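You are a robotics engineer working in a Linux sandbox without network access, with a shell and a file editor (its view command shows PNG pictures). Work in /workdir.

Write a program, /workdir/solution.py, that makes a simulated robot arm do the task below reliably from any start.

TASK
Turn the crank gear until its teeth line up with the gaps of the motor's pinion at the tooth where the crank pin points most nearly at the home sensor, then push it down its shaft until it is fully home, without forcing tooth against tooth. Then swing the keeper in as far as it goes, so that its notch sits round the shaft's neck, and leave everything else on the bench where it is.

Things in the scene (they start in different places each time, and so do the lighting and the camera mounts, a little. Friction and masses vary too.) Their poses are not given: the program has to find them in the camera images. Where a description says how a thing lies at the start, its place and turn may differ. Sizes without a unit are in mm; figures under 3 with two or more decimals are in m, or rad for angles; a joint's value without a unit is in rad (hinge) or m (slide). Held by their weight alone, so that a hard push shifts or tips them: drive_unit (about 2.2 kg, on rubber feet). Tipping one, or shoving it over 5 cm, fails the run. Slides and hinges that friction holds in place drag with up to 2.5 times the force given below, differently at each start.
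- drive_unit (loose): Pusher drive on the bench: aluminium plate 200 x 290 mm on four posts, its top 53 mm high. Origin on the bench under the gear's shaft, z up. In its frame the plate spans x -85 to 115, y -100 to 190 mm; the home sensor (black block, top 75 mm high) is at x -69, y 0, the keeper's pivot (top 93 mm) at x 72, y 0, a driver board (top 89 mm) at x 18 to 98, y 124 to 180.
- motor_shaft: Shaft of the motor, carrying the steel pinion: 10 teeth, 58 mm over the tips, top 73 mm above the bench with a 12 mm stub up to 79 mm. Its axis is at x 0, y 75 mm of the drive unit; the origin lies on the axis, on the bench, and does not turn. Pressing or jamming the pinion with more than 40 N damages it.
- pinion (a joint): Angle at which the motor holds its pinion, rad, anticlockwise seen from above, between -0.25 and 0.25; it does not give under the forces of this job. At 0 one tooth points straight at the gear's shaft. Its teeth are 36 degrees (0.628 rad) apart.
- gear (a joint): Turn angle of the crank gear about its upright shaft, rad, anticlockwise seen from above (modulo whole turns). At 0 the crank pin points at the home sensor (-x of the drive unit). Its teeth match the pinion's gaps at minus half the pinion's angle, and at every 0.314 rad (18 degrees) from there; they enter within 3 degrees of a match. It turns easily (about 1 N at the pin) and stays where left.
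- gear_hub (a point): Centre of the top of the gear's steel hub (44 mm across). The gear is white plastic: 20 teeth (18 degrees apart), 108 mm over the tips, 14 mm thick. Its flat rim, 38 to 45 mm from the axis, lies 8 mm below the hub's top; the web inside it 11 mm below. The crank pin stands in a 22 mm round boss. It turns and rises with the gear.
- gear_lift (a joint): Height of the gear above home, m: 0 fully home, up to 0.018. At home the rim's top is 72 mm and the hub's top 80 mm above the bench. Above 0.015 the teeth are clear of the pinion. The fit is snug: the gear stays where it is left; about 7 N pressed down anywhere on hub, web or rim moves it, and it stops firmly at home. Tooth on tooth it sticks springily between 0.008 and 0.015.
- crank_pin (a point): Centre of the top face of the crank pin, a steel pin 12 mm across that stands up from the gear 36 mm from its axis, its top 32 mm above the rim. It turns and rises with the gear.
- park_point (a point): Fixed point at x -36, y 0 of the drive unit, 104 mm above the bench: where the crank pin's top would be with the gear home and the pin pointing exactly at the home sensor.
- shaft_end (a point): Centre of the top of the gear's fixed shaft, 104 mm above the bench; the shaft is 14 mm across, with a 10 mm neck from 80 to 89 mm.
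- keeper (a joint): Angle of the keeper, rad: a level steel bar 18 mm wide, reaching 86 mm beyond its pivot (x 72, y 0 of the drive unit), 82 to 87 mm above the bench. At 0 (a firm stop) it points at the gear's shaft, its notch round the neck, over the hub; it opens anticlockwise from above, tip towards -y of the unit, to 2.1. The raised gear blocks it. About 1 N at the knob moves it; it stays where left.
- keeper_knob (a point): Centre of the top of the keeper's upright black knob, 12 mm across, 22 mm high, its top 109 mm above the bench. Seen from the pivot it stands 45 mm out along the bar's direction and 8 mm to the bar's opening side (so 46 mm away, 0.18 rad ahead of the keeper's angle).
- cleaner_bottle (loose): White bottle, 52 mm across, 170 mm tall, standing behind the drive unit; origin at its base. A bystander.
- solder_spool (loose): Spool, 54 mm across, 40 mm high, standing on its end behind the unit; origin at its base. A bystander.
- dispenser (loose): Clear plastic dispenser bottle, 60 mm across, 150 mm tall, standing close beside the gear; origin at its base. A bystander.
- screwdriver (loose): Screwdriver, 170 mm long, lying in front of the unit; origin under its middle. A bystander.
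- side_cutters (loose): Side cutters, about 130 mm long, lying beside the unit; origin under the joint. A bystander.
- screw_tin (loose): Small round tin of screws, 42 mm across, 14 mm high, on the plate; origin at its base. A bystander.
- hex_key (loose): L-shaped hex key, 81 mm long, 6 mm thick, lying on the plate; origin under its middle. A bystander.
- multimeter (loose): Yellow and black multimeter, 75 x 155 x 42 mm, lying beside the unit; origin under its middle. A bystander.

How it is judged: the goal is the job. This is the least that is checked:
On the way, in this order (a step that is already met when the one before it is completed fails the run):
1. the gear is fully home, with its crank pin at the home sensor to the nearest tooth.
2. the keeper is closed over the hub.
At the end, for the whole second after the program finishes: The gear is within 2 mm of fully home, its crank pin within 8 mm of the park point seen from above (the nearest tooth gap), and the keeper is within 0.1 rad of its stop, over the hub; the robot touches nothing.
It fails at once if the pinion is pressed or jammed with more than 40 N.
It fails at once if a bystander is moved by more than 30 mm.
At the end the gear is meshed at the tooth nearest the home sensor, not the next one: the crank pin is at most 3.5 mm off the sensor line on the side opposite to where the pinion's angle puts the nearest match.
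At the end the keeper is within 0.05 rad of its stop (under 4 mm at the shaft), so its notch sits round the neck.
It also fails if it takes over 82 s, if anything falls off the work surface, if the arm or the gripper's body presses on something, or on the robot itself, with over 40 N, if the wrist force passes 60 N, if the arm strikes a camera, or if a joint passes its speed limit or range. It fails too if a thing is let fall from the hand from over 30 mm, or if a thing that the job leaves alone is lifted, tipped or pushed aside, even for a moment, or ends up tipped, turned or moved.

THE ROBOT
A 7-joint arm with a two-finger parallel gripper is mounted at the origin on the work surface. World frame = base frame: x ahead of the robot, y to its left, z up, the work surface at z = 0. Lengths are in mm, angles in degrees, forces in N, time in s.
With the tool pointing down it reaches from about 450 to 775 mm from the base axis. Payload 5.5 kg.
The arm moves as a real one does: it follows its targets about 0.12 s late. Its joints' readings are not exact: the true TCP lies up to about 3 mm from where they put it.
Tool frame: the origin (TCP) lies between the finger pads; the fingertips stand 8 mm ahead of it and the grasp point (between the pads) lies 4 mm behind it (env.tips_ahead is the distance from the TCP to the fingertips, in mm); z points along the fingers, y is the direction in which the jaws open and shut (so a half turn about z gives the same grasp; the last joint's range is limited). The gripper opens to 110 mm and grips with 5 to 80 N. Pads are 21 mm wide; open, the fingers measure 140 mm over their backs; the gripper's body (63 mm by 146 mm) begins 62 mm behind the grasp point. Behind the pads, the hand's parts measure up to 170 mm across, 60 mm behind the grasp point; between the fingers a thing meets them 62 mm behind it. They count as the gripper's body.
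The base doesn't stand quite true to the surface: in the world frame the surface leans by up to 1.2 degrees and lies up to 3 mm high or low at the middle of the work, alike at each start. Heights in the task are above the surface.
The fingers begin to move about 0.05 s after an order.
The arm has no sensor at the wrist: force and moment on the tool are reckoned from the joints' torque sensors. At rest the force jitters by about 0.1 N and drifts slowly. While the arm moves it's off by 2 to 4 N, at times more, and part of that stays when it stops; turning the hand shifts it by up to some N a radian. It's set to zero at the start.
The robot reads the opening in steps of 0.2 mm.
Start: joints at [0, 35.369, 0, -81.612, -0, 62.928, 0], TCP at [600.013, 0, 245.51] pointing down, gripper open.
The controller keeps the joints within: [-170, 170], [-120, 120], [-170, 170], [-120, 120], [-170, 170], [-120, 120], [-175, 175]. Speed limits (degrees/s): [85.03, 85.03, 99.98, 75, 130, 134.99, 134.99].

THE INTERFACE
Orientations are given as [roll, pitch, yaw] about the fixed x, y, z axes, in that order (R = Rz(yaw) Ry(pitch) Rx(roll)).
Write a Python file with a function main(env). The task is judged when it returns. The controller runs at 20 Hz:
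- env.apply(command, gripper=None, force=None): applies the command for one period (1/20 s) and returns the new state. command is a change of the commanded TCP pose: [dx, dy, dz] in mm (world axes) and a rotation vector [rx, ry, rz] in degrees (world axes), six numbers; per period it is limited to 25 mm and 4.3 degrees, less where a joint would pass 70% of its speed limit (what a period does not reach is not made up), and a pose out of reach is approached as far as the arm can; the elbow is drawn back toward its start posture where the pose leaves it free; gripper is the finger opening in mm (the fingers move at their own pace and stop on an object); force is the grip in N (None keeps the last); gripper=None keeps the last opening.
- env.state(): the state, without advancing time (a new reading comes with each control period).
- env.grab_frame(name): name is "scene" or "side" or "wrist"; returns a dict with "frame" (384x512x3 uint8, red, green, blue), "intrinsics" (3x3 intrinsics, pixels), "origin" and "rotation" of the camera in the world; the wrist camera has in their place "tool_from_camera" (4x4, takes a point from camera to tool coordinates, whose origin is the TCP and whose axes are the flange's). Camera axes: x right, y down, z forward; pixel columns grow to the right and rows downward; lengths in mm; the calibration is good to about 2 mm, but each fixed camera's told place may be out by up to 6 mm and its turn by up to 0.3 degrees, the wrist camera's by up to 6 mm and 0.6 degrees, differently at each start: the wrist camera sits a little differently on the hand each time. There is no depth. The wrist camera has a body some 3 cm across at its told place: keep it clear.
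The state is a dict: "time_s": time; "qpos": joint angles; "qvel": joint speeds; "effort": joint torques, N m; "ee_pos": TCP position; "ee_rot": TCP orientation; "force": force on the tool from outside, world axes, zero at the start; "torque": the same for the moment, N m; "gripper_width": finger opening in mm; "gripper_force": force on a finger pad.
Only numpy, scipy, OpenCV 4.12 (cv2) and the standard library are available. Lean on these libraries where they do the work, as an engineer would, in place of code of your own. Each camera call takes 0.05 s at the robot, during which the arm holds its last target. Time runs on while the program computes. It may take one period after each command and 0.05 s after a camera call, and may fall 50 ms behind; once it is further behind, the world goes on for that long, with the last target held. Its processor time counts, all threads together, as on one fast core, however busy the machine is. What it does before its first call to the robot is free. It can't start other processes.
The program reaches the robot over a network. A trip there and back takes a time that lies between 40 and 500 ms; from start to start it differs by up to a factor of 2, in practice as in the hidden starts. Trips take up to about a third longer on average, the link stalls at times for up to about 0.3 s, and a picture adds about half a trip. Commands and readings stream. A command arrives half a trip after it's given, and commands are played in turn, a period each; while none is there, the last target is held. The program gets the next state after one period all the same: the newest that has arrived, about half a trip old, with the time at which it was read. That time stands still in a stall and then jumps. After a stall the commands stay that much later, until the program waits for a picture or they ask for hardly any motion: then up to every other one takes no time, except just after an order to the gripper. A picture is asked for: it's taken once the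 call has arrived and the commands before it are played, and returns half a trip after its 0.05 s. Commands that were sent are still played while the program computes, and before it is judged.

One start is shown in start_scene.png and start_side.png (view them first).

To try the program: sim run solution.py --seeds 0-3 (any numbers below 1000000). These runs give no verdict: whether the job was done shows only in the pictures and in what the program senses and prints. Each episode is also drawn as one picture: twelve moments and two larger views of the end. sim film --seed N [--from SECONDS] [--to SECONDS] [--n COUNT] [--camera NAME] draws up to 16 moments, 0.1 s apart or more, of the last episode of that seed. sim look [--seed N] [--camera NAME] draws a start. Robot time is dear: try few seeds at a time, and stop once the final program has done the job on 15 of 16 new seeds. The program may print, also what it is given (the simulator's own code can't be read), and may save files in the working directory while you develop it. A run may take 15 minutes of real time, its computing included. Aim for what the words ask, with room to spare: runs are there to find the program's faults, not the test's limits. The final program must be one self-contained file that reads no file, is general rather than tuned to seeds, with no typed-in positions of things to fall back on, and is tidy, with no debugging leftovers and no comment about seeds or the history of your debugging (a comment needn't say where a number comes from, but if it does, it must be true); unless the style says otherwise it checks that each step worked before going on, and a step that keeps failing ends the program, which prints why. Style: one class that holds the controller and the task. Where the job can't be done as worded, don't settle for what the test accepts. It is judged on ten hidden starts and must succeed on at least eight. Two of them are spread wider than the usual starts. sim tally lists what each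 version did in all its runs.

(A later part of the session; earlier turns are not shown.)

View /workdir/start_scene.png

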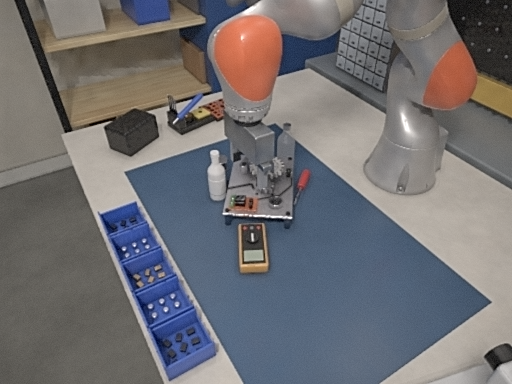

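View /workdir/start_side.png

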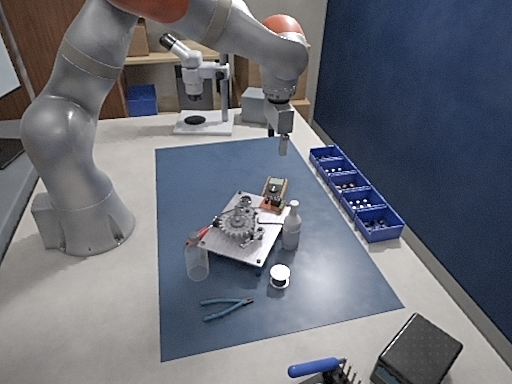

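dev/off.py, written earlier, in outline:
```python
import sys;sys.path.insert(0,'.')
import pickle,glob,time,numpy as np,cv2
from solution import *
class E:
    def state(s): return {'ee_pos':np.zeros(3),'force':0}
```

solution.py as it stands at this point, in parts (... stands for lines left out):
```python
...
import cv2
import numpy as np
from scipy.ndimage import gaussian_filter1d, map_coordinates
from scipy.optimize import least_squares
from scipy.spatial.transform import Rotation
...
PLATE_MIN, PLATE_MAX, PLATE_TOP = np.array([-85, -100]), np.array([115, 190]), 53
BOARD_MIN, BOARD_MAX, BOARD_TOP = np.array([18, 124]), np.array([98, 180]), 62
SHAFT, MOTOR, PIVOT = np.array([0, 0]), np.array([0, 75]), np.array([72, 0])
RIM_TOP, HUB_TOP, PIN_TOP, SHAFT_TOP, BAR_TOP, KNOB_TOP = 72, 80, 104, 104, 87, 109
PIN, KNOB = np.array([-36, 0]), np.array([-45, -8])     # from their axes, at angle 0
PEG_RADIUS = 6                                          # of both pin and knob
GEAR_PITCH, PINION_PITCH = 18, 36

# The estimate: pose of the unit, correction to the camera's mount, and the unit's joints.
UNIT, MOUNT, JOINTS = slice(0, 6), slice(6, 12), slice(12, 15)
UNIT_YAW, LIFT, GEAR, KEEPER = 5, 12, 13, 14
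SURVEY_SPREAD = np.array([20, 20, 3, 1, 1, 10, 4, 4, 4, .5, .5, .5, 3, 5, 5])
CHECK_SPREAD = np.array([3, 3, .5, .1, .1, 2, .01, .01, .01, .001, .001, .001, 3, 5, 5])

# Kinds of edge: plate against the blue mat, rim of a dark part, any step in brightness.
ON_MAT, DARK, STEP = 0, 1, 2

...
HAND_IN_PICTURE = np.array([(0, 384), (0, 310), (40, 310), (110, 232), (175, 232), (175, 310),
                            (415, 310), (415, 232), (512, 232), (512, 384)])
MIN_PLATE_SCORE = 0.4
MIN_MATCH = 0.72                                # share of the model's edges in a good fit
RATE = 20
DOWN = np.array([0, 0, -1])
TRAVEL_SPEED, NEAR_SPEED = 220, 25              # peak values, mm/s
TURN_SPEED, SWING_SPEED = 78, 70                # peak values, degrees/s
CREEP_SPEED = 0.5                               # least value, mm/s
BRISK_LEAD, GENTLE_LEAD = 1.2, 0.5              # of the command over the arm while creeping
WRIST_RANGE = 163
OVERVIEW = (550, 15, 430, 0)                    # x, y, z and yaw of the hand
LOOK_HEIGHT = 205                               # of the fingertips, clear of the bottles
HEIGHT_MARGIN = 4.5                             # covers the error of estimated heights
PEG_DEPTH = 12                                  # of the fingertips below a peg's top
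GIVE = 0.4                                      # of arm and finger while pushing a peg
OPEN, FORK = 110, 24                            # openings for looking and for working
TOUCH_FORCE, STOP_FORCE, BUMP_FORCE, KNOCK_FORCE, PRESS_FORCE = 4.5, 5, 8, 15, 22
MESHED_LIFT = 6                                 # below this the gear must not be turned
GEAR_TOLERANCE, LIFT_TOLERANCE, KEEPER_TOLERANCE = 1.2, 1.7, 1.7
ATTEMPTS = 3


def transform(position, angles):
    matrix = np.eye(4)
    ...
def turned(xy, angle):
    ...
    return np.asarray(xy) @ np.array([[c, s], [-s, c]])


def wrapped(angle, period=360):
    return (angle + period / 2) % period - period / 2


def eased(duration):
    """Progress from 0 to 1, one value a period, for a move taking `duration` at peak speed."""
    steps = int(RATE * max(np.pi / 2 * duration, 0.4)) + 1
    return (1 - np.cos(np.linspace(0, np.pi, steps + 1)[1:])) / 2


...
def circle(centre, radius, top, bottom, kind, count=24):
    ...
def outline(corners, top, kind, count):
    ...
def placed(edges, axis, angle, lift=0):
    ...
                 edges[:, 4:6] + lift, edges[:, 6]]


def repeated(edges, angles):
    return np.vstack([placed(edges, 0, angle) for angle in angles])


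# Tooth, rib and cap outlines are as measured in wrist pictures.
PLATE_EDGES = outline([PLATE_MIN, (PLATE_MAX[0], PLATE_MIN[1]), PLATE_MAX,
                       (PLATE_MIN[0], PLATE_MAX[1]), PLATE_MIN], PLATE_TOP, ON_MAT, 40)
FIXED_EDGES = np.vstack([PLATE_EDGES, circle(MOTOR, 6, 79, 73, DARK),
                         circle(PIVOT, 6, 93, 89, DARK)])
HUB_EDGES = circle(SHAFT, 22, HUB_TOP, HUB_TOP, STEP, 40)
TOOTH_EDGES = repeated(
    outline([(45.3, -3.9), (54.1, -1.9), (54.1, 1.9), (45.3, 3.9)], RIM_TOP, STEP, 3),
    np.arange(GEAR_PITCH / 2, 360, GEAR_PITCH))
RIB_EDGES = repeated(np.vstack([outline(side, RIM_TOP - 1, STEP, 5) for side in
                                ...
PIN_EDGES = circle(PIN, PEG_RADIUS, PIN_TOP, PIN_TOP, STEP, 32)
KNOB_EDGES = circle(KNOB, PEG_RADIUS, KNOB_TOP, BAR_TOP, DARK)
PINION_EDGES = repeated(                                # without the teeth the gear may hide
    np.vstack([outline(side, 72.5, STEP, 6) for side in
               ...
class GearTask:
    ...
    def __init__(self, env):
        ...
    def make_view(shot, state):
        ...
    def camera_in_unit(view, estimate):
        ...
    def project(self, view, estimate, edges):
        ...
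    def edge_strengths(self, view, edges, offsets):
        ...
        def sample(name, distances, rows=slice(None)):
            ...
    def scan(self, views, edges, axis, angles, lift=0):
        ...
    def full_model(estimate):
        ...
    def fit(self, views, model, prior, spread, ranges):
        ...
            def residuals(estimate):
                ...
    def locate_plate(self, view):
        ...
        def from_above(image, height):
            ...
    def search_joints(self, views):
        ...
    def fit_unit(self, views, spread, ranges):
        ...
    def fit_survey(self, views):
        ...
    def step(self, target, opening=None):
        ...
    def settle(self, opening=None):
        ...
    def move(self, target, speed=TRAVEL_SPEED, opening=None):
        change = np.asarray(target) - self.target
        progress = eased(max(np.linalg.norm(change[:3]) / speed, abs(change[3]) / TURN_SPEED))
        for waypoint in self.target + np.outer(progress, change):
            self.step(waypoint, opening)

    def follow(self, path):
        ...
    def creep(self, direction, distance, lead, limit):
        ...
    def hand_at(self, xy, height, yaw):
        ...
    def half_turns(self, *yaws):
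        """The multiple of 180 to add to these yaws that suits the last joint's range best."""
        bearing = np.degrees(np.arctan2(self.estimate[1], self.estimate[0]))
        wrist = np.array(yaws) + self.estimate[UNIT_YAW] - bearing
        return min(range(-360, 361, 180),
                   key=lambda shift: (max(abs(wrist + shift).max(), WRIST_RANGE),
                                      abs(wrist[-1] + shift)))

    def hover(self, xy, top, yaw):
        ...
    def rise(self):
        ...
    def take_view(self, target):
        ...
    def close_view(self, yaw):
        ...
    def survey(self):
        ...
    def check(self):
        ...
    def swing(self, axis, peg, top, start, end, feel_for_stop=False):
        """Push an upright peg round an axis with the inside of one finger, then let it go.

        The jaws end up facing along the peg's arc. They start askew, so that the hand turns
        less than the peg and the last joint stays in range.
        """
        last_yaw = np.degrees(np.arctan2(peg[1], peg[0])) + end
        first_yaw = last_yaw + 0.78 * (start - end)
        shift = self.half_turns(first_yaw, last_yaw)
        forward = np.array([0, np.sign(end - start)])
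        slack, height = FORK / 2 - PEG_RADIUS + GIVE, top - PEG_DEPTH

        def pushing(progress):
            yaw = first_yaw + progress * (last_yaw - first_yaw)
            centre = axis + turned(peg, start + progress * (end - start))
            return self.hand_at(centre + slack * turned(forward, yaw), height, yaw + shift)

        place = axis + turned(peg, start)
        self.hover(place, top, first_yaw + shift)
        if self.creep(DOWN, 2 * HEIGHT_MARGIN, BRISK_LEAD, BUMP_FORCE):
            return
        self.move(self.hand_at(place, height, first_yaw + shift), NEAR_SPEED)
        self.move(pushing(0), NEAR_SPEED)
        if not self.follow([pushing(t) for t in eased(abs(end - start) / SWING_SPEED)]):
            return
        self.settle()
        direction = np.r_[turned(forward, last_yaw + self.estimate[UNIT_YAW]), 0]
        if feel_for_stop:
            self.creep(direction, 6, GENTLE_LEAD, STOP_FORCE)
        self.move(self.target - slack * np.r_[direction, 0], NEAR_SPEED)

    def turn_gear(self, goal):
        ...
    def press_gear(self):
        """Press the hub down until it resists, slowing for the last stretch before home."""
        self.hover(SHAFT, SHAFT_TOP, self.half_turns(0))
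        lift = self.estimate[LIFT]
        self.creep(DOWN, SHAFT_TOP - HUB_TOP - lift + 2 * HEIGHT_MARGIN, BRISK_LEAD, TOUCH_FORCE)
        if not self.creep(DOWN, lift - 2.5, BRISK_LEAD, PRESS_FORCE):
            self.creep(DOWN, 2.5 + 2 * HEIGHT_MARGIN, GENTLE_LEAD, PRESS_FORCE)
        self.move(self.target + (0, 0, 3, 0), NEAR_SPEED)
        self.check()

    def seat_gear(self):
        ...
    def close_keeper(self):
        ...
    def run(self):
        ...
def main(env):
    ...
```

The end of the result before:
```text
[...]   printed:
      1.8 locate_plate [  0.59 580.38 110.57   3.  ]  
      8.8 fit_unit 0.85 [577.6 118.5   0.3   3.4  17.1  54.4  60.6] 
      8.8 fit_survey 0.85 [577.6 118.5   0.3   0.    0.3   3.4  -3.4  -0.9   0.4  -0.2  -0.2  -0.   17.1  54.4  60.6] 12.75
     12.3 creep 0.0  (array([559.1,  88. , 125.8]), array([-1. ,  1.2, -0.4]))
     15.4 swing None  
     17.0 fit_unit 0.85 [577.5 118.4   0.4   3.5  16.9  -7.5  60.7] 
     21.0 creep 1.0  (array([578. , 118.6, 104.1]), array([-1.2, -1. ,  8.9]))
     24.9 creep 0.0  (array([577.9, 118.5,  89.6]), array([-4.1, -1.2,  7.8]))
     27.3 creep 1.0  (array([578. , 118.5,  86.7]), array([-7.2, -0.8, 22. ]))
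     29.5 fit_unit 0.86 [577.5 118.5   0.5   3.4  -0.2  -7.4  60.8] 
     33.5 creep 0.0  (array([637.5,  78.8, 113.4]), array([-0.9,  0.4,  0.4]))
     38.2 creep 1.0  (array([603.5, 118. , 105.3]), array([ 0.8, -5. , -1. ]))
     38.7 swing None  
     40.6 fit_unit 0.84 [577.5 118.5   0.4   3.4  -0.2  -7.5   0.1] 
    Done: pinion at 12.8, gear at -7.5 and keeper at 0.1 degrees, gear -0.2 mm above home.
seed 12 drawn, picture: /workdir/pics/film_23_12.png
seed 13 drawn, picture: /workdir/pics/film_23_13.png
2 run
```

```bash
cd /workdir; python3 - <<'E'
s=open('solution.py').read()
s=s.replace("lift - 2.5","lift - LAST_STRETCH").replace("2.5 + 2 * HEIGHT_MARGIN","LAST_STRETCH + 2 * HEIGHT_MARGIN")
s=s.replace("PEG_DEPTH = 12 ","LAST_STRETCH = 3                                # of the gear's way home, taken gently\nPEG_DEPTH = 12 ")
s=s.replace('''def eased(''','''def bearing(point):
    return np.degrees(np.arctan2(point[1], point[0]))


def eased(''')
s=s.replace('''        progress = eased(max(np.linalg.norm(change[:3]) / speed, abs(change[3]) / TURN_SPEED))
''','''        turn = max(abs(change[3]), abs(change[3] - bearing(target) + bearing(self.target)))
        progress = eased(max(np.linalg.norm(change[:3]) / speed, turn / TURN_SPEED))
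''')
s=s.replace('''        bearing = np.degrees(np.arctan2(self.estimate[1], self.estimate[0]))
        wrist = np.array(yaws) + self.estimate[UNIT_YAW] - bearing
''','''        wrist = np.array(yaws) + self.estimate[UNIT_YAW] - bearing(self.estimate[UNIT])
''')
s=s.replace("np.degrees(np.arctan2(peg[1], peg[0])) + end","bearing(peg) + end")
s=s.replace("TOUCH_FORCE, STOP_FORCE, BUMP_FORCE, KNOCK_FORCE, PRESS_FORCE = 4.5, 5, 8, 15, 22\n","""TOUCH_FORCE = 4.5                               # the fingers have met the hub
PRESS_FORCE = 22                                # more than the gear's drag on its shaft
STOP_FORCE = 5                                  # the keeper has met its stop
BUMP_FORCE, KNOCK_FORCE = 8, 15                 # unwanted contact going down, and on an arc
""")
s=s.replace("# The estimate: pose of the unit, correction to the camera's mount, and the unit's joints.\n","# The estimate: pose of the unit, correction to the camera's mount, and the unit's joints.\n# The spreads say how far a fit expects each of these to move from where it starts.\n")
s=s.replace("# Tooth, rib and cap outlines are as measured in wrist pictures.","# The outlines of teeth, ribs and the pivot's cap are read from wrist pictures.")
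open('solution.py','w').write(s)
E
cat solution.py; awk 'length>100' solution.py; sim run solution.py --seeds 100-103
```

```text
"""Mesh the crank gear with the motor's pinion, press it home and close the keeper.

The wrist camera finds the drive unit from high up. An edge model of the unit is then
fitted to three close pictures, which also calibrates the camera's place on the hand.
The crank pin and the keeper's knob are pushed round their arcs by the inside of a
finger; the gear is pressed on its hub with a finger either side of the shaft. Each step
is checked in a new picture. Units are mm, degrees, N and s.
"""
import cv2
import numpy as np
from scipy.ndimage import gaussian_filter1d, map_coordinates
from scipy.optimize import least_squares
from scipy.spatial.transform import Rotation

# The drive unit in its own frame, with the gear home.
PLATE_MIN, PLATE_MAX, PLATE_TOP = np.array([-85, -100]), np.array([115, 190]), 53
BOARD_MIN, BOARD_MAX, BOARD_TOP = np.array([18, 124]), np.array([98, 180]), 62
SHAFT, MOTOR, PIVOT = np.array([0, 0]), np.array([0, 75]), np.array([72, 0])
RIM_TOP, HUB_TOP, PIN_TOP, SHAFT_TOP, BAR_TOP, KNOB_TOP = 72, 80, 104, 104, 87, 109
PIN, KNOB = np.array([-36, 0]), np.array([-45, -8])     # from their axes, at angle 0
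PEG_RADIUS = 6                                          # of both pin and knob
GEAR_PITCH, PINION_PITCH = 18, 36

# The estimate: pose of the unit, correction to the camera's mount, and the unit's joints.
# The spreads say how far a fit expects each of these to move from where it starts.
UNIT, MOUNT, JOINTS = slice(0, 6), slice(6, 12), slice(12, 15)
UNIT_YAW, LIFT, GEAR, KEEPER = 5, 12, 13, 14
SURVEY_SPREAD = np.array([20, 20, 3, 1, 1, 10, 4, 4, 4, .5, .5, .5, 3, 5, 5])
CHECK_SPREAD = np.array([3, 3, .5, .1, .1, 2, .01, .01, .01, .001, .001, .001, 3, 5, 5])

# Kinds of edge: plate against the blue mat, rim of a dark part, any step in brightness.
ON_MAT, DARK, STEP = 0, 1, 2

# Where the open hand may hide the scene in the wrist picture, in pixels.
HAND_IN_PICTURE = np.array([(0, 384), (0, 310), (40, 310), (110, 232), (175, 232), (175, 310),
                            (415, 310), (415, 232), (512, 232), (512, 384)])

MIN_PLATE_SCORE = 0.4
MIN_MATCH = 0.72                                # share of the model's edges in a good fit

RATE = 20
DOWN = np.array([0, 0, -1])
TRAVEL_SPEED, NEAR_SPEED = 220, 25              # peak values, mm/s
TURN_SPEED, SWING_SPEED = 78, 70                # peak values, degrees/s
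CREEP_SPEED = 0.5                               # least value, mm/s
BRISK_LEAD, GENTLE_LEAD = 1.2, 0.5              # of the command over the arm while creeping
WRIST_RANGE = 163
OVERVIEW = (550, 15, 430, 0)                    # x, y, z and yaw of the hand
LOOK_HEIGHT = 205                               # of the fingertips, clear of the bottles
HEIGHT_MARGIN = 4.5                             # covers the error of estimated heights
LAST_STRETCH = 3                                # of the gear's way home, taken gently
PEG_DEPTH = 12                                  # of the fingertips below a peg's top
GIVE = 0.4                                      # of arm and finger while pushing a peg
OPEN, FORK = 110, 24                            # openings for looking and for working
TOUCH_FORCE = 4.5                               # the fingers have met the hub
PRESS_FORCE = 22                                # more than the gear's drag on its shaft
STOP_FORCE = 5                                  # the keeper has met its stop
BUMP_FORCE, KNOCK_FORCE = 8, 15                 # unwanted contact going down, and on an arc
MESHED_LIFT = 6                                 # below this the gear must not be turned
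GEAR_TOLERANCE, LIFT_TOLERANCE, KEEPER_TOLERANCE = 1.2, 1.7, 1.7
ATTEMPTS = 3


def transform(position, angles):
    matrix = np.eye(4)
    matrix[:3, :3] = Rotation.from_euler("xyz", angles, degrees=True).as_matrix()
    matrix[:3, 3] = position
    return matrix


def turned(xy, angle):
    c, s = np.cos(np.radians(angle)), np.sin(np.radians(angle))
    return np.asarray(xy) @ np.array([[c, s], [-s, c]])


def wrapped(angle, period=360):
    return (angle + period / 2) % period - period / 2


def bearing(point):
    return np.degrees(np.arctan2(point[1], point[0]))


def eased(duration):
    """Progress from 0 to 1, one value a period, for a move taking `duration` at peak speed."""
    steps = int(RATE * max(np.pi / 2 * duration, 0.4)) + 1
    return (1 - np.cos(np.linspace(0, np.pi, steps + 1)[1:])) / 2


# An edge model has rows of x, y, outward normal, top z, bottom z and kind. Where a side
# faces the camera, the outline seen is the one at its bottom z.
def circle(centre, radius, top, bottom, kind, count=24):
    angles = np.linspace(0, 2 * np.pi, count, endpoint=False)
    normals = np.c_[np.cos(angles), np.sin(angles)]
    return np.c_[centre + radius * normals, normals, np.tile([top, bottom, kind], (count, 1))]


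def outline(corners, top, kind, count):
    """Edges along an anticlockwise chain of corners, `count` to a side."""
    sides = []
    for start, end in zip(np.array(corners[:-1]), np.array(corners[1:])):
        normal = turned(end - start, -90) / np.linalg.norm(end - start)
        points = np.linspace(start, end, count + 2)[1:-1]
        sides.append(np.c_[points, np.tile([*normal, top, top, kind], (count, 1))])
    return np.vstack(sides)


def placed(edges, axis, angle, lift=0):
    return np.c_[turned(edges[:, :2], angle) + axis, turned(edges[:, 2:4], angle),
                 edges[:, 4:6] + lift, edges[:, 6]]


def repeated(edges, angles):
    return np.vstack([placed(edges, 0, angle) for angle in angles])


# The outlines of teeth, ribs and the pivot's cap are read from wrist pictures.
PLATE_EDGES = outline([PLATE_MIN, (PLATE_MAX[0], PLATE_MIN[1]), PLATE_MAX,
                       (PLATE_MIN[0], PLATE_MAX[1]), PLATE_MIN], PLATE_TOP, ON_MAT, 40)
FIXED_EDGES = np.vstack([PLATE_EDGES, circle(MOTOR, 6, 79, 73, DARK),
                         circle(PIVOT, 6, 93, 89, DARK)])
HUB_EDGES = circle(SHAFT, 22, HUB_TOP, HUB_TOP, STEP, 40)
TOOTH_EDGES = repeated(
    outline([(45.3, -3.9), (54.1, -1.9), (54.1, 1.9), (45.3, 3.9)], RIM_TOP, STEP, 3),
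    np.arange(GEAR_PITCH / 2, 360, GEAR_PITCH))
RIB_EDGES = repeated(np.vstack([outline(side, RIM_TOP - 1, STEP, 5) for side in
                                ([(-25, 2.4), (-37, 2.4)], [(-37, -2.4), (-25, -2.4)])]),
                     range(60, 360, 60))
PIN_EDGES = circle(PIN, PEG_RADIUS, PIN_TOP, PIN_TOP, STEP, 32)
KNOB_EDGES = circle(KNOB, PEG_RADIUS, KNOB_TOP, BAR_TOP, DARK)
PINION_EDGES = repeated(                                # without the teeth the gear may hide
    np.vstack([outline(side, 72.5, STEP, 6) for side in
               ([(20.5, -2.5), (27.5, -0.9)], [(27.5, 0.9), (20.5, 2.5)])]),
    90 + PINION_PITCH * np.arange(-3, 4))


class GearTask:
    """Perception, arm control and the steps of the job."""

    def __init__(self, env):
        self.env = env
        self.state = env.state()
        self.target = np.r_[self.state["ee_pos"], 0.0]  # commanded x, y, z and yaw
        self.estimate = np.zeros(15)
        self.pinion = 0.0
        self.rest_force = self.state["force"]

    # ---- perception

    @staticmethod
    def make_view(shot, state):
        smooth = cv2.GaussianBlur(shot["frame"].astype(np.float32), (0, 0), 0.7)
        red, green, blue = cv2.split(smooth)
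        total = red + green + blue + 15
        clear = cv2.fillPoly(np.ones(red.shape, np.float32), [HAND_IN_PICTURE], 0)
        return {"grey": total / 3, "blue": (blue - red) / total, "red": (red - green) / total,
                "clear": clear, "intrinsics": shot["intrinsics"],
                "camera": transform(state["ee_pos"], state["ee_rot"]) @ shot["tool_from_camera"]}

    @staticmethod
    def camera_in_unit(view, estimate):
        unit, mount = (transform(*np.split(estimate[part], 2)) for part in (UNIT, MOUNT))
        return np.linalg.inv(unit) @ view["camera"] @ mount

    def project(self, view, estimate, edges):
        camera = self.camera_in_unit(view, estimate)
        facing = np.sum((camera[:2, 3] - edges[:, :2]) * edges[:, 2:4], axis=1) > 0
        points = np.c_[edges[:, :2], np.where(facing, edges[:, 5], edges[:, 4])]
        pixels = (points - camera[:3, 3]) @ camera[:3, :3] @ view["intrinsics"].T
        return pixels[:, :2] / pixels[:, 2:]

    def edge_strengths(self, view, edges, offsets):
        """Pixels, normals and visibility of edges, and their contrast at offsets along normals."""
        pixels = self.project(view, self.estimate, edges)
        along = edges.copy()
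        along[:, :2] += 0.01 * turned(edges[:, 2:4], 90)
        normals = turned(self.project(view, self.estimate, along) - pixels, 90)
        normals /= np.linalg.norm(normals, axis=1, keepdims=True)

        def sample(name, distances, rows=slice(None)):
            spots = pixels[rows, None] + distances[:, None] * normals[rows, None]
            return map_coordinates(view[name], [spots[..., 1], spots[..., 0]], order=1,
                                   mode="constant" if name == "clear" else "nearest")

        strengths = np.empty((len(edges), len(offsets)))
        on_mat = edges[:, 6] == ON_MAT
        for name, rows, gain in (("blue", on_mat, 400), ("grey", ~on_mat, 1)):
            strengths[rows] = gain * (sample(name, offsets + 0.6, rows)
                                      - sample(name, offsets - 0.6, rows))
        strengths = np.where(edges[:, 6:] == STEP, abs(strengths), strengths)
        return pixels, normals, sample("clear", np.zeros(1))[:, 0] > 0.99, strengths

    def scan(self, views, edges, axis, angles, lift=0):
        """How well the pictures show a part at each of the angles, from 0 to 1."""
        trials = np.vstack([placed(edges, axis, angle, lift) for angle in angles])
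        support, seen = 0, 0
        for view in views:
            _, _, visible, strengths = self.edge_strengths(view, trials, np.zeros(1))
            support += (visible * np.tanh(strengths[:, 0] / 15)).reshape(len(angles), -1).sum(1)
            seen += visible.reshape(len(angles), -1).sum(1)
        return support / np.maximum(seen, len(edges))

    @staticmethod
    def full_model(estimate):
        return np.vstack([FIXED_EDGES, placed(HUB_EDGES, SHAFT, 0, estimate[LIFT]),
                          placed(TOOTH_EDGES, SHAFT, estimate[GEAR], estimate[LIFT]),
                          placed(KNOB_EDGES, PIVOT, estimate[KEEPER])])

    def fit(self, views, model, prior, spread, ranges):
        """Fit the estimate to the nearest edges; return the share of the model that matches."""
        for reach in ranges:
            offsets = np.arange(-reach, reach + 0.1, 0.2)
            matches, seen = [], 0
            for view in views:
                pixels, normals, visible, strengths = self.edge_strengths(
                    view, model(self.estimate), offsets)
                best = np.argmax(strengths * np.exp(-0.5 * (offsets / reach) ** 2), axis=1)
                found = visible & (strengths[np.arange(len(best)), best] > 5)
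                matches.append((view, found, pixels + normals * offsets[best, None], normals))
                seen += visible.sum()

            def residuals(estimate):
                edges = model(estimate)
                gaps = [np.sum((self.project(view, estimate, edges) - spots) * normals, 1)[found]
                        for view, found, spots, normals in matches]
                return np.concatenate([(estimate - prior) / spread, *gaps])

            result = least_squares(residuals, self.estimate, loss="cauchy", f_scale=reach / 4,
                                   x_scale=spread, max_nfev=6)
            self.estimate = result.x
        return np.sum(abs(result.fun[len(prior):]) < 1) / max(seen, 1)

    def locate_plate(self, view):
        """Rough x, y and yaw of the unit: a grey rectangle on the mat with its orange board."""
        cell, size = 3, 256
        corner = view["camera"][:2, 3] - (cell * size / 2 + 100, cell * size / 2)

        def from_above(image, height):
            grid = np.array([[cell, 0, corner[0]], [0, cell, corner[1]], [0, 0, height], [0, 0, 1]])
            warp = view["intrinsics"] @ np.linalg.inv(view["camera"])[:3] @ grid
            return cv2.warpPerspective(cv2.blur(image, (3, 3)) * view["clear"], warp, (size, size),
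                                       flags=cv2.INTER_LINEAR | cv2.WARP_INVERSE_MAP)

        metal = from_above(np.clip((0.06 - view["blue"]) / 0.04, -1, 1), PLATE_TOP)
        orange = from_above(np.clip((view["red"] - 0.02) / 0.06, 0, 1), BOARD_TOP)
        offsets = np.dstack(np.meshgrid(*[cell * np.arange(-82, 83)] * 2))
        candidates = []
        for yaw in range(-180, 180, 3):
            local = turned(offsets, -yaw)
            outside = np.maximum(PLATE_MIN - local, local - PLATE_MAX).max(axis=2)
            plate = np.select([outside < -15, outside < 0, outside < 15], [0.15, 1, -1])
            board = np.all((local > BOARD_MIN) & (local < BOARD_MAX), axis=2)
            score = sum(cv2.filter2D(image, -1, template.astype(np.float32),
                                     borderType=cv2.BORDER_CONSTANT)
                        for image, template in ((metal, plate), (orange, 2 * board)))
            _, peak, _, place = cv2.minMaxLoc(score)
            candidates.append((peak / abs(plate).sum(), *(corner + cell * np.array(place)), yaw))
        return max(candidates)

    def search_joints(self, views):
        """Try every height and angle of the gear, and every angle of the keeper."""
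        phases, lifts = np.arange(0, GEAR_PITCH, 0.75), np.arange(0, 18.1, 1.5)
        scores = np.array([self.scan(views, TOOTH_EDGES, SHAFT, phases, lift) for lift in lifts])
        row, column = np.unravel_index(scores.argmax(), scores.shape)
        turns = wrapped(phases[column] + np.arange(0, 360, GEAR_PITCH))
        score = sum(self.scan(views, edges, SHAFT, turns, lifts[row])
                    for edges in (PIN_EDGES, RIB_EDGES))
        swings = np.arange(-3, 125, 1.0)
        keeper = swings[self.scan(views, KNOB_EDGES, PIVOT, swings).argmax()]
        self.estimate[JOINTS] = lifts[row], turns[score.argmax()], keeper

    def fit_unit(self, views, spread, ranges):
        """Fit the plate, then the fixed parts, then the moving ones too; return the match."""
        prior = self.estimate.copy()
        self.fit(views, lambda estimate: PLATE_EDGES, prior, spread, ranges)
        self.fit(views, lambda estimate: FIXED_EDGES, prior, spread, (8, 4))
        self.search_joints(views)
        prior[JOINTS] = self.estimate[JOINTS]
        return self.fit(views, self.full_model, prior, spread, (3, 2, 2))

    def fit_survey(self, views):
        """Fit the unit and the camera's mount, and read the pinion's angle; return the match."""
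        match = self.fit_unit(views, SURVEY_SPREAD, (40, 24, 12))
        angles = np.arange(-PINION_PITCH / 2, PINION_PITCH / 2, 0.25)
        score = gaussian_filter1d(self.scan(views, PINION_EDGES, MOTOR, angles), 4, mode="wrap")
        self.pinion = angles[score.argmax()]
        return match

    # ---- arm control

    def step(self, target, opening=None):
        change = target - self.target
        self.target = np.array(target, float)
        self.state = self.env.apply([*change[:3], 0, 0, change[3]], gripper=opening)

    def settle(self, opening=None):
        """Wait for the arm and the fingers to arrive, and note the force reading at rest."""
        for _ in range(3 * RATE):
            self.step(self.target, opening)
            lag = np.r_[self.target[:3] - self.state["ee_pos"],
                        wrapped(self.target[3] + 180 - self.state["ee_rot"][2])]
            if abs(lag).max() < 0.3 and (
                    opening is None or abs(self.state["gripper_width"] - opening) < 1.5):
                break
        if abs(lag).max() > 2:
            raise RuntimeError(f"the arm does not reach {self.target.round(1)}")
        self.step(self.target)
        self.rest_force = self.state["force"]

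    def move(self, target, speed=TRAVEL_SPEED, opening=None):
        change = np.asarray(target) - self.target
        turn = max(abs(change[3]), abs(change[3] - bearing(target) + bearing(self.target)))
        progress = eased(max(np.linalg.norm(change[:3]) / speed, turn / TURN_SPEED))
        for waypoint in self.target + np.outer(progress, change):
            self.step(waypoint, opening)

    def follow(self, path):
        """Send a path, backing along it after a knock; return whether it was completed.

        A knock is a quick change of force, because the reading drifts as the hand turns.
        """
        forces = [self.state["force"]] * 5
        for index, waypoint in enumerate(path):
            self.step(waypoint)
            forces.append(self.state["force"])
            if np.linalg.norm(forces[-1] - forces[-6]) > KNOCK_FORCE:
                for earlier in path[:index][::-1][:RATE // 2]:
                    self.step(earlier)
                return False
        return True

    def creep(self, direction, distance, lead, limit):
        """Advance until the resistance reaches the limit; return whether it did.

        The command runs only about `lead` ahead of the last position read, which bounds the
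        force on a firm stop however late the readings come.
        """
        start, travel = self.target, 0.0
        while (self.rest_force - self.state["force"]) @ direction < limit:
            if travel >= distance:
                return False
            reached = (self.state["ee_pos"] - start[:3]) @ direction
            travel += np.clip(reached + lead - travel, CREEP_SPEED / RATE, lead / 4)
            self.step(start + np.r_[direction, 0] * travel)
        return True

    def hand_at(self, xy, height, yaw):
        """Target with the fingertips at a point, and the hand at a yaw, of the unit's frame."""
        point = transform(*np.split(self.estimate[UNIT], 2)) @ np.r_[xy, height, 1]
        return np.r_[point[:2], point[2] + self.env.tips_ahead, self.estimate[UNIT_YAW] + yaw]

    def half_turns(self, *yaws):
        """The multiple of 180 to add to these yaws that suits the last joint's range best."""
        wrist = np.array(yaws) + self.estimate[UNIT_YAW] - bearing(self.estimate[UNIT])
        return min(range(-360, 361, 180),
                   key=lambda shift: (max(abs(wrist + shift).max(), WRIST_RANGE),
                                      abs(wrist[-1] + shift)))

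    def hover(self, xy, top, yaw):
        """Bring the fingers, narrowly open, to rest just above something upright."""
        self.move(self.hand_at(xy, LOOK_HEIGHT, yaw), opening=FORK)
        self.move(self.hand_at(xy, top + HEIGHT_MARGIN, yaw))
        self.settle(FORK)

    def rise(self):
        self.move(np.r_[self.target[:2], self.hand_at(SHAFT, LOOK_HEIGHT, 0)[2], self.target[3]])

    # ---- looking

    def take_view(self, target):
        self.move(target, opening=OPEN)
        self.settle(OPEN)
        shot = self.env.grab_frame("wrist")
        self.state = self.env.state()
        return self.make_view(shot, self.state)

    def close_view(self, yaw):
        """A picture with the gear, the pinion and the keeper all clear of the fingers."""
        yaw += self.half_turns(0)
        return self.take_view(self.hand_at((18, 12) - turned((20, 10), yaw), LOOK_HEIGHT, yaw))

    def survey(self):
        """Find the unit from high up, again from over it if it lies far aside, then close to."""
        overview = np.array(OVERVIEW, float)
        for _ in range(ATTEMPTS):
            score, x, y, yaw = self.locate_plate(self.take_view(overview))
            aside = y + turned((PLATE_MIN + PLATE_MAX) / 2, yaw)[1] - overview[1]
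            overview[1] += aside
            if score < MIN_PLATE_SCORE or abs(aside) > 180:
                continue
            self.estimate[:] = 0
            self.estimate[[0, 1, UNIT_YAW]] = x, y, yaw
            if self.fit_survey([self.close_view(turn) for turn in (-70, 0, 70)]) > MIN_MATCH:
                return
        raise RuntimeError("the drive unit was not found")

    def check(self):
        """Lift the hand away and update the estimate from a new picture."""
        self.rise()
        before = self.estimate.copy()
        for yaw in (0, 40, -40):
            if self.fit_unit([self.close_view(yaw)], CHECK_SPREAD, (12,)) > MIN_MATCH:
                return
            self.estimate = before.copy()
        raise RuntimeError("the pictures no longer match the drive unit")

    # ---- the job

    def swing(self, axis, peg, top, start, end, feel_for_stop=False):
        """Push an upright peg round an axis with the inside of one finger, then let it go.

        The jaws end up facing along the peg's arc. They start askew, so that the hand turns
        less than the peg and the last joint stays in range.
        """
        last_yaw = bearing(peg) + end
        first_yaw = last_yaw + 0.78 * (start - end)
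        shift = self.half_turns(first_yaw, last_yaw)
        forward = np.array([0, np.sign(end - start)])
        slack, height = FORK / 2 - PEG_RADIUS + GIVE, top - PEG_DEPTH

        def pushing(progress):
            yaw = first_yaw + progress * (last_yaw - first_yaw)
            centre = axis + turned(peg, start + progress * (end - start))
            return self.hand_at(centre + slack * turned(forward, yaw), height, yaw + shift)

        place = axis + turned(peg, start)
        self.hover(place, top, first_yaw + shift)
        if self.creep(DOWN, 2 * HEIGHT_MARGIN, BRISK_LEAD, BUMP_FORCE):
            return
        self.move(self.hand_at(place, height, first_yaw + shift), NEAR_SPEED)
        self.move(pushing(0), NEAR_SPEED)
        if not self.follow([pushing(t) for t in eased(abs(end - start) / SWING_SPEED)]):
            return
        self.settle()
        direction = np.r_[turned(forward, last_yaw + self.estimate[UNIT_YAW]), 0]
        if feel_for_stop:
            self.creep(direction, 6, GENTLE_LEAD, STOP_FORCE)
        self.move(self.target - slack * np.r_[direction, 0], NEAR_SPEED)

    def turn_gear(self, goal):
        """Turn the raised gear to the goal, allowing for the miss of earlier strokes."""
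        aim, strokes = goal, 0
        while abs(miss := wrapped(self.estimate[GEAR] - goal)) > GEAR_TOLERANCE:
            if strokes > ATTEMPTS:
                raise RuntimeError(f"the gear stays {miss:.1f} degrees off its match")
            if strokes and abs(miss) < 4:
                aim -= miss
            self.swing(SHAFT, PIN, PIN_TOP + self.estimate[LIFT], goal + miss, aim)
            self.check()
            strokes += 1

    def press_gear(self):
        """Press the hub down until it resists, slowing for the last stretch before home."""
        self.hover(SHAFT, SHAFT_TOP, self.half_turns(0))
        lift = self.estimate[LIFT]
        self.creep(DOWN, SHAFT_TOP - HUB_TOP - lift + 2 * HEIGHT_MARGIN, BRISK_LEAD, TOUCH_FORCE)
        if not self.creep(DOWN, lift - LAST_STRETCH, BRISK_LEAD, PRESS_FORCE):
            self.creep(DOWN, LAST_STRETCH + 2 * HEIGHT_MARGIN, GENTLE_LEAD, PRESS_FORCE)
        self.move(self.target + (0, 0, 3, 0), NEAR_SPEED)
        self.check()

    def seat_gear(self):
        """Line the teeth up and press; if they meet tooth on tooth, try to either side."""
        match = -self.pinion / 2
        for offset in (0, 3, -3):
            if self.estimate[LIFT] > MESHED_LIFT:
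                self.turn_gear(match + offset)
            self.press_gear()
            if self.estimate[LIFT] < LIFT_TOLERANCE:
                break
        else:
            raise RuntimeError(f"the gear sticks {self.estimate[LIFT]:.1f} mm above home")
        if abs(wrapped(self.estimate[GEAR] - match)) > GEAR_PITCH / 2:
            raise RuntimeError("the gear is home at the wrong tooth")

    def close_keeper(self):
        for _ in range(ATTEMPTS):
            start = self.estimate[KEEPER]
            self.swing(PIVOT, KNOB, KNOB_TOP, start, min(3, start - 0.1), feel_for_stop=True)
            self.check()
            if self.estimate[KEEPER] < KEEPER_TOLERANCE:
                return
        raise RuntimeError(f"the keeper stays {self.estimate[KEEPER]:.1f} degrees open")

    def run(self):
        self.survey()
        self.seat_gear()
        self.close_keeper()
        print(f"Done: pinion at {self.pinion:.1f}, gear at {self.estimate[GEAR]:.1f} and keeper at "
              f"{self.estimate[KEEPER]:.1f} degrees, gear {self.estimate[LIFT]:.1f} mm above home.")


def main(env):
    try:
        GearTask(env).run()
    except RuntimeError as error:
        print(f"Stopped: {error}.")
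seed 100: ran (51.29 s, 1.97 s of it while the program computed)
  peaks (forces smoothed over 0.04 s; joint_speed as a share of its limit): {'wrist_N': 23.94, 'joint_speed': 0.54}
  printed:
    Done: pinion at 3.2, gear at -1.7 and keeper at -0.3 degrees, gear 0.7 mm above home.
seed 101: ran (45.18 s, 1.88 s of it while the program computed)
  peaks (forces smoothed over 0.04 s; joint_speed as a share of its limit): {'wrist_N': 25.54, 'joint_speed': 0.52}
  printed:
    Done: pinion at 12.5, gear at -6.3 and keeper at -0.4 degrees, gear 0.4 mm above home.
seed 102: ran (49.43 s, 1.83 s of it while the program computed)
  peaks (forces smoothed over 0.04 s; joint_speed as a share of its limit): {'wrist_N': 27.57, 'joint_speed': 0.52}
  printed:
    Done: pinion at -0.8, gear at 0.2 and keeper at -0.9 degrees, gear 0.0 mm above home.
seed 103: ran (67.97 s, 2.19 s of it while the program computed)
  peaks (forces smoothed over 0.04 s; joint_speed as a share of its limit): {'wrist_N': 24.05, 'joint_speed': 0.53}
  printed:
    Stopped: the keeper stays 8.3 degrees open.
seed 100 drawn, picture: /workdir/pics/film_27_100.png
seed 101 drawn, picture: /workdir/pics/film_27_101.png
seed 102 drawn, picture: /workdir/pics/film_27_102.png
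seed 103 drawn, picture: /workdir/pics/film_27_103.png
4 run
```

View /workdir/pics/film_27_103.png

```bash
cd /workdir; sim film --seed 103 --from 36 --to 66 --n 16 --camera wrist
```

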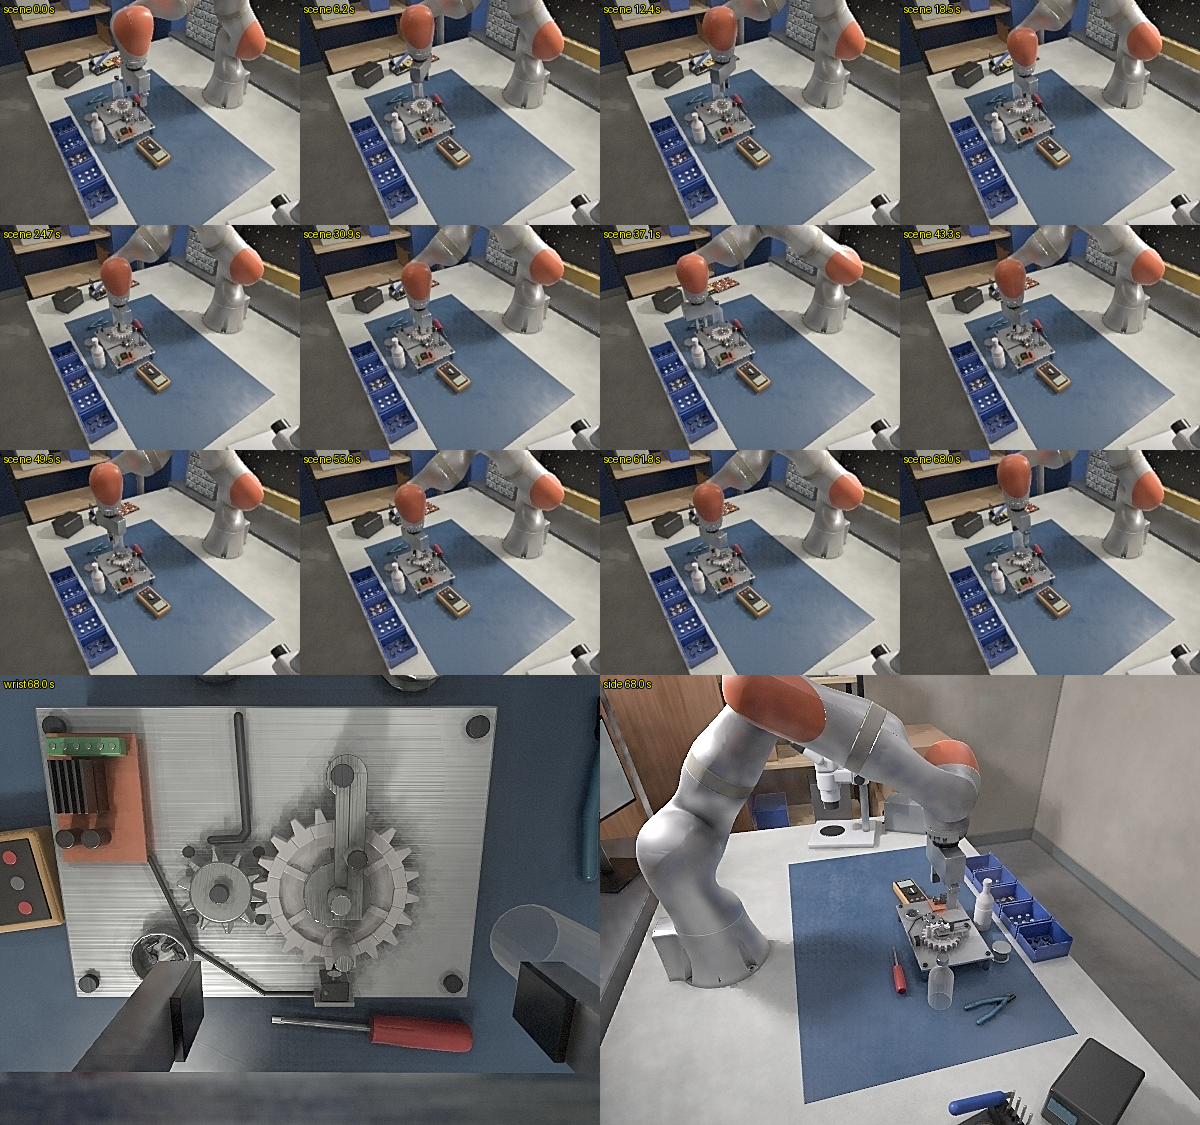

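```text
picture: /workdir/pics/part_1_103.png
```

View /workdir/pics/part_1_103.png

```bash
cd /workdir; cat solution.py dev/tail.py | sed 's/^ATTEMPTS = 3/ATTEMPTS = 1/' > dev/run.py; sim run dev/run.py --seeds 103; cat > dev/keep.py <<'E'
import sys;sys.path.insert(0,'dev')
from off import *
rows=[]
def rect(t,f,v,e,z,ang):
    U,V=np.meshgrid(np.arange(-30,30,.2),np.arange(20,-95,-.2));xy=turned(np.c_[V.ravel(),-U.ravel()],ang)+PIVOT
    ed=np.c_[xy,0*xy,np.full((len(xy),3),z)];q=t.project(v,e,ed).reshape(*U.shape,2).astype(np.float32)
    im=cv2.remap(f['frame'][...,::-1],q,None,cv2.INTER_CUBIC);im[::25,::25]=(0,0,255);return im
A=[];B=[]
for fn in sorted(glob.glob('data/r_*')):
    L,R,EV=pickle.load(open(fn,'rb'));t=GearTask(E());F=[x for x in EV if x[0]=='fit_unit']
    e=F[-1][3];A.append(rect(t,R[-1][0],t.make_view(*R[-1]),e,87,0))
    e=F[-2][3];r=R[F[-2][5]-1];B.append(rect(t,r[0],t.make_view(*r),e,87,e[KEEPER]));print(fn)
cv2.imwrite('dev/m.png',np.vstack([np.hstack(A),np.hstack(B)]))
E
python3 dev/keep.py
```

View /workdir/dev/m.png

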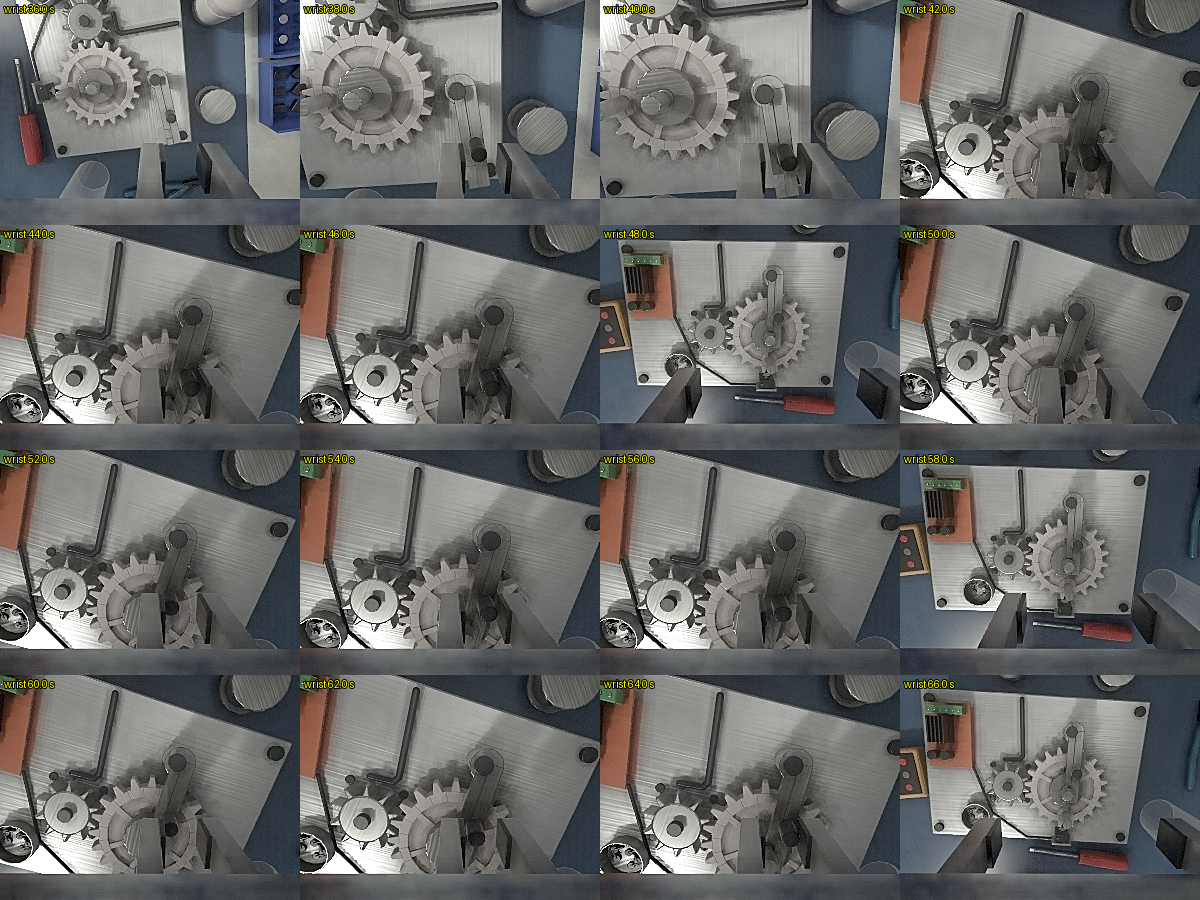

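```text
seed 103: ran (49.93 s, 1.95 s of it while the program computed)
  peaks (forces smoothed over 0.04 s; joint_speed as a share of its limit): {'wrist_N': 24.05, 'joint_speed': 0.53}
  printed:
      1.8 locate_plate [   0.84  589.39 -156.42   -3.  ]  
      9.2 fit_unit 0.87 [ 597.2 -153.4   -0.4   -1.6   16.   -74.    96.4] 
      9.2 fit_survey 0.87 [ 597.2 -153.4   -0.4   -0.2    0.3   -1.6   -3.2   -2.2   -2.2    0.1   -0.    -0.    16.   -74.    96.4] -10.75
     15.2 creep 0.0  (array([ 588.8, -118.2,  124. ]), array([-0.9, -1.6, -1.1]))
     18.9 swing None  
     21.0 fit_unit 0.87 [ 597.1 -153.3   -0.5   -1.6   16.4    4.5   96.9] 
     25.4 creep 1.0  (array([ 597.7, -153. ,  103.3]), array([-2.1,  0.6,  8.9]))
     29.0 creep 0.0  (array([ 597.6, -153. ,   89.7]), array([-2.4, -1.3,  9.5]))
     31.9 creep 1.0  (array([ 597.7, -153. ,   86.6]), array([-6.6,  1.5, 22.2]))
     34.1 fit_unit 0.86 [ 597.1 -153.4   -0.6   -1.6   -0.     4.4   96.8] 
     38.9 creep 0.0  (array([ 681.8, -199.1,  112.4]), array([-1.9,  0.6,  0.3]))
     46.0 creep 1.0  (array([ 623. , -155.6,  104.3]), array([ 2. , -4.8, -0.3]))
     46.4 swing None  
     48.5 fit_unit 0.82 [ 597.1 -153.4   -0.5   -1.6    0.2    4.4    8.3] 
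    STOP the keeper stays 8.3 degrees open
seed 103 drawn, picture: /workdir/pics/film_28_103.png
1 run
data/r_442_139.pkl
data/r_482_32.pkl
data/r_527_0.pkl
data/r_545_29.pkl
data/r_577_118.pkl
data/r_578_-66.pkl
data/r_597_-153.pkl
```

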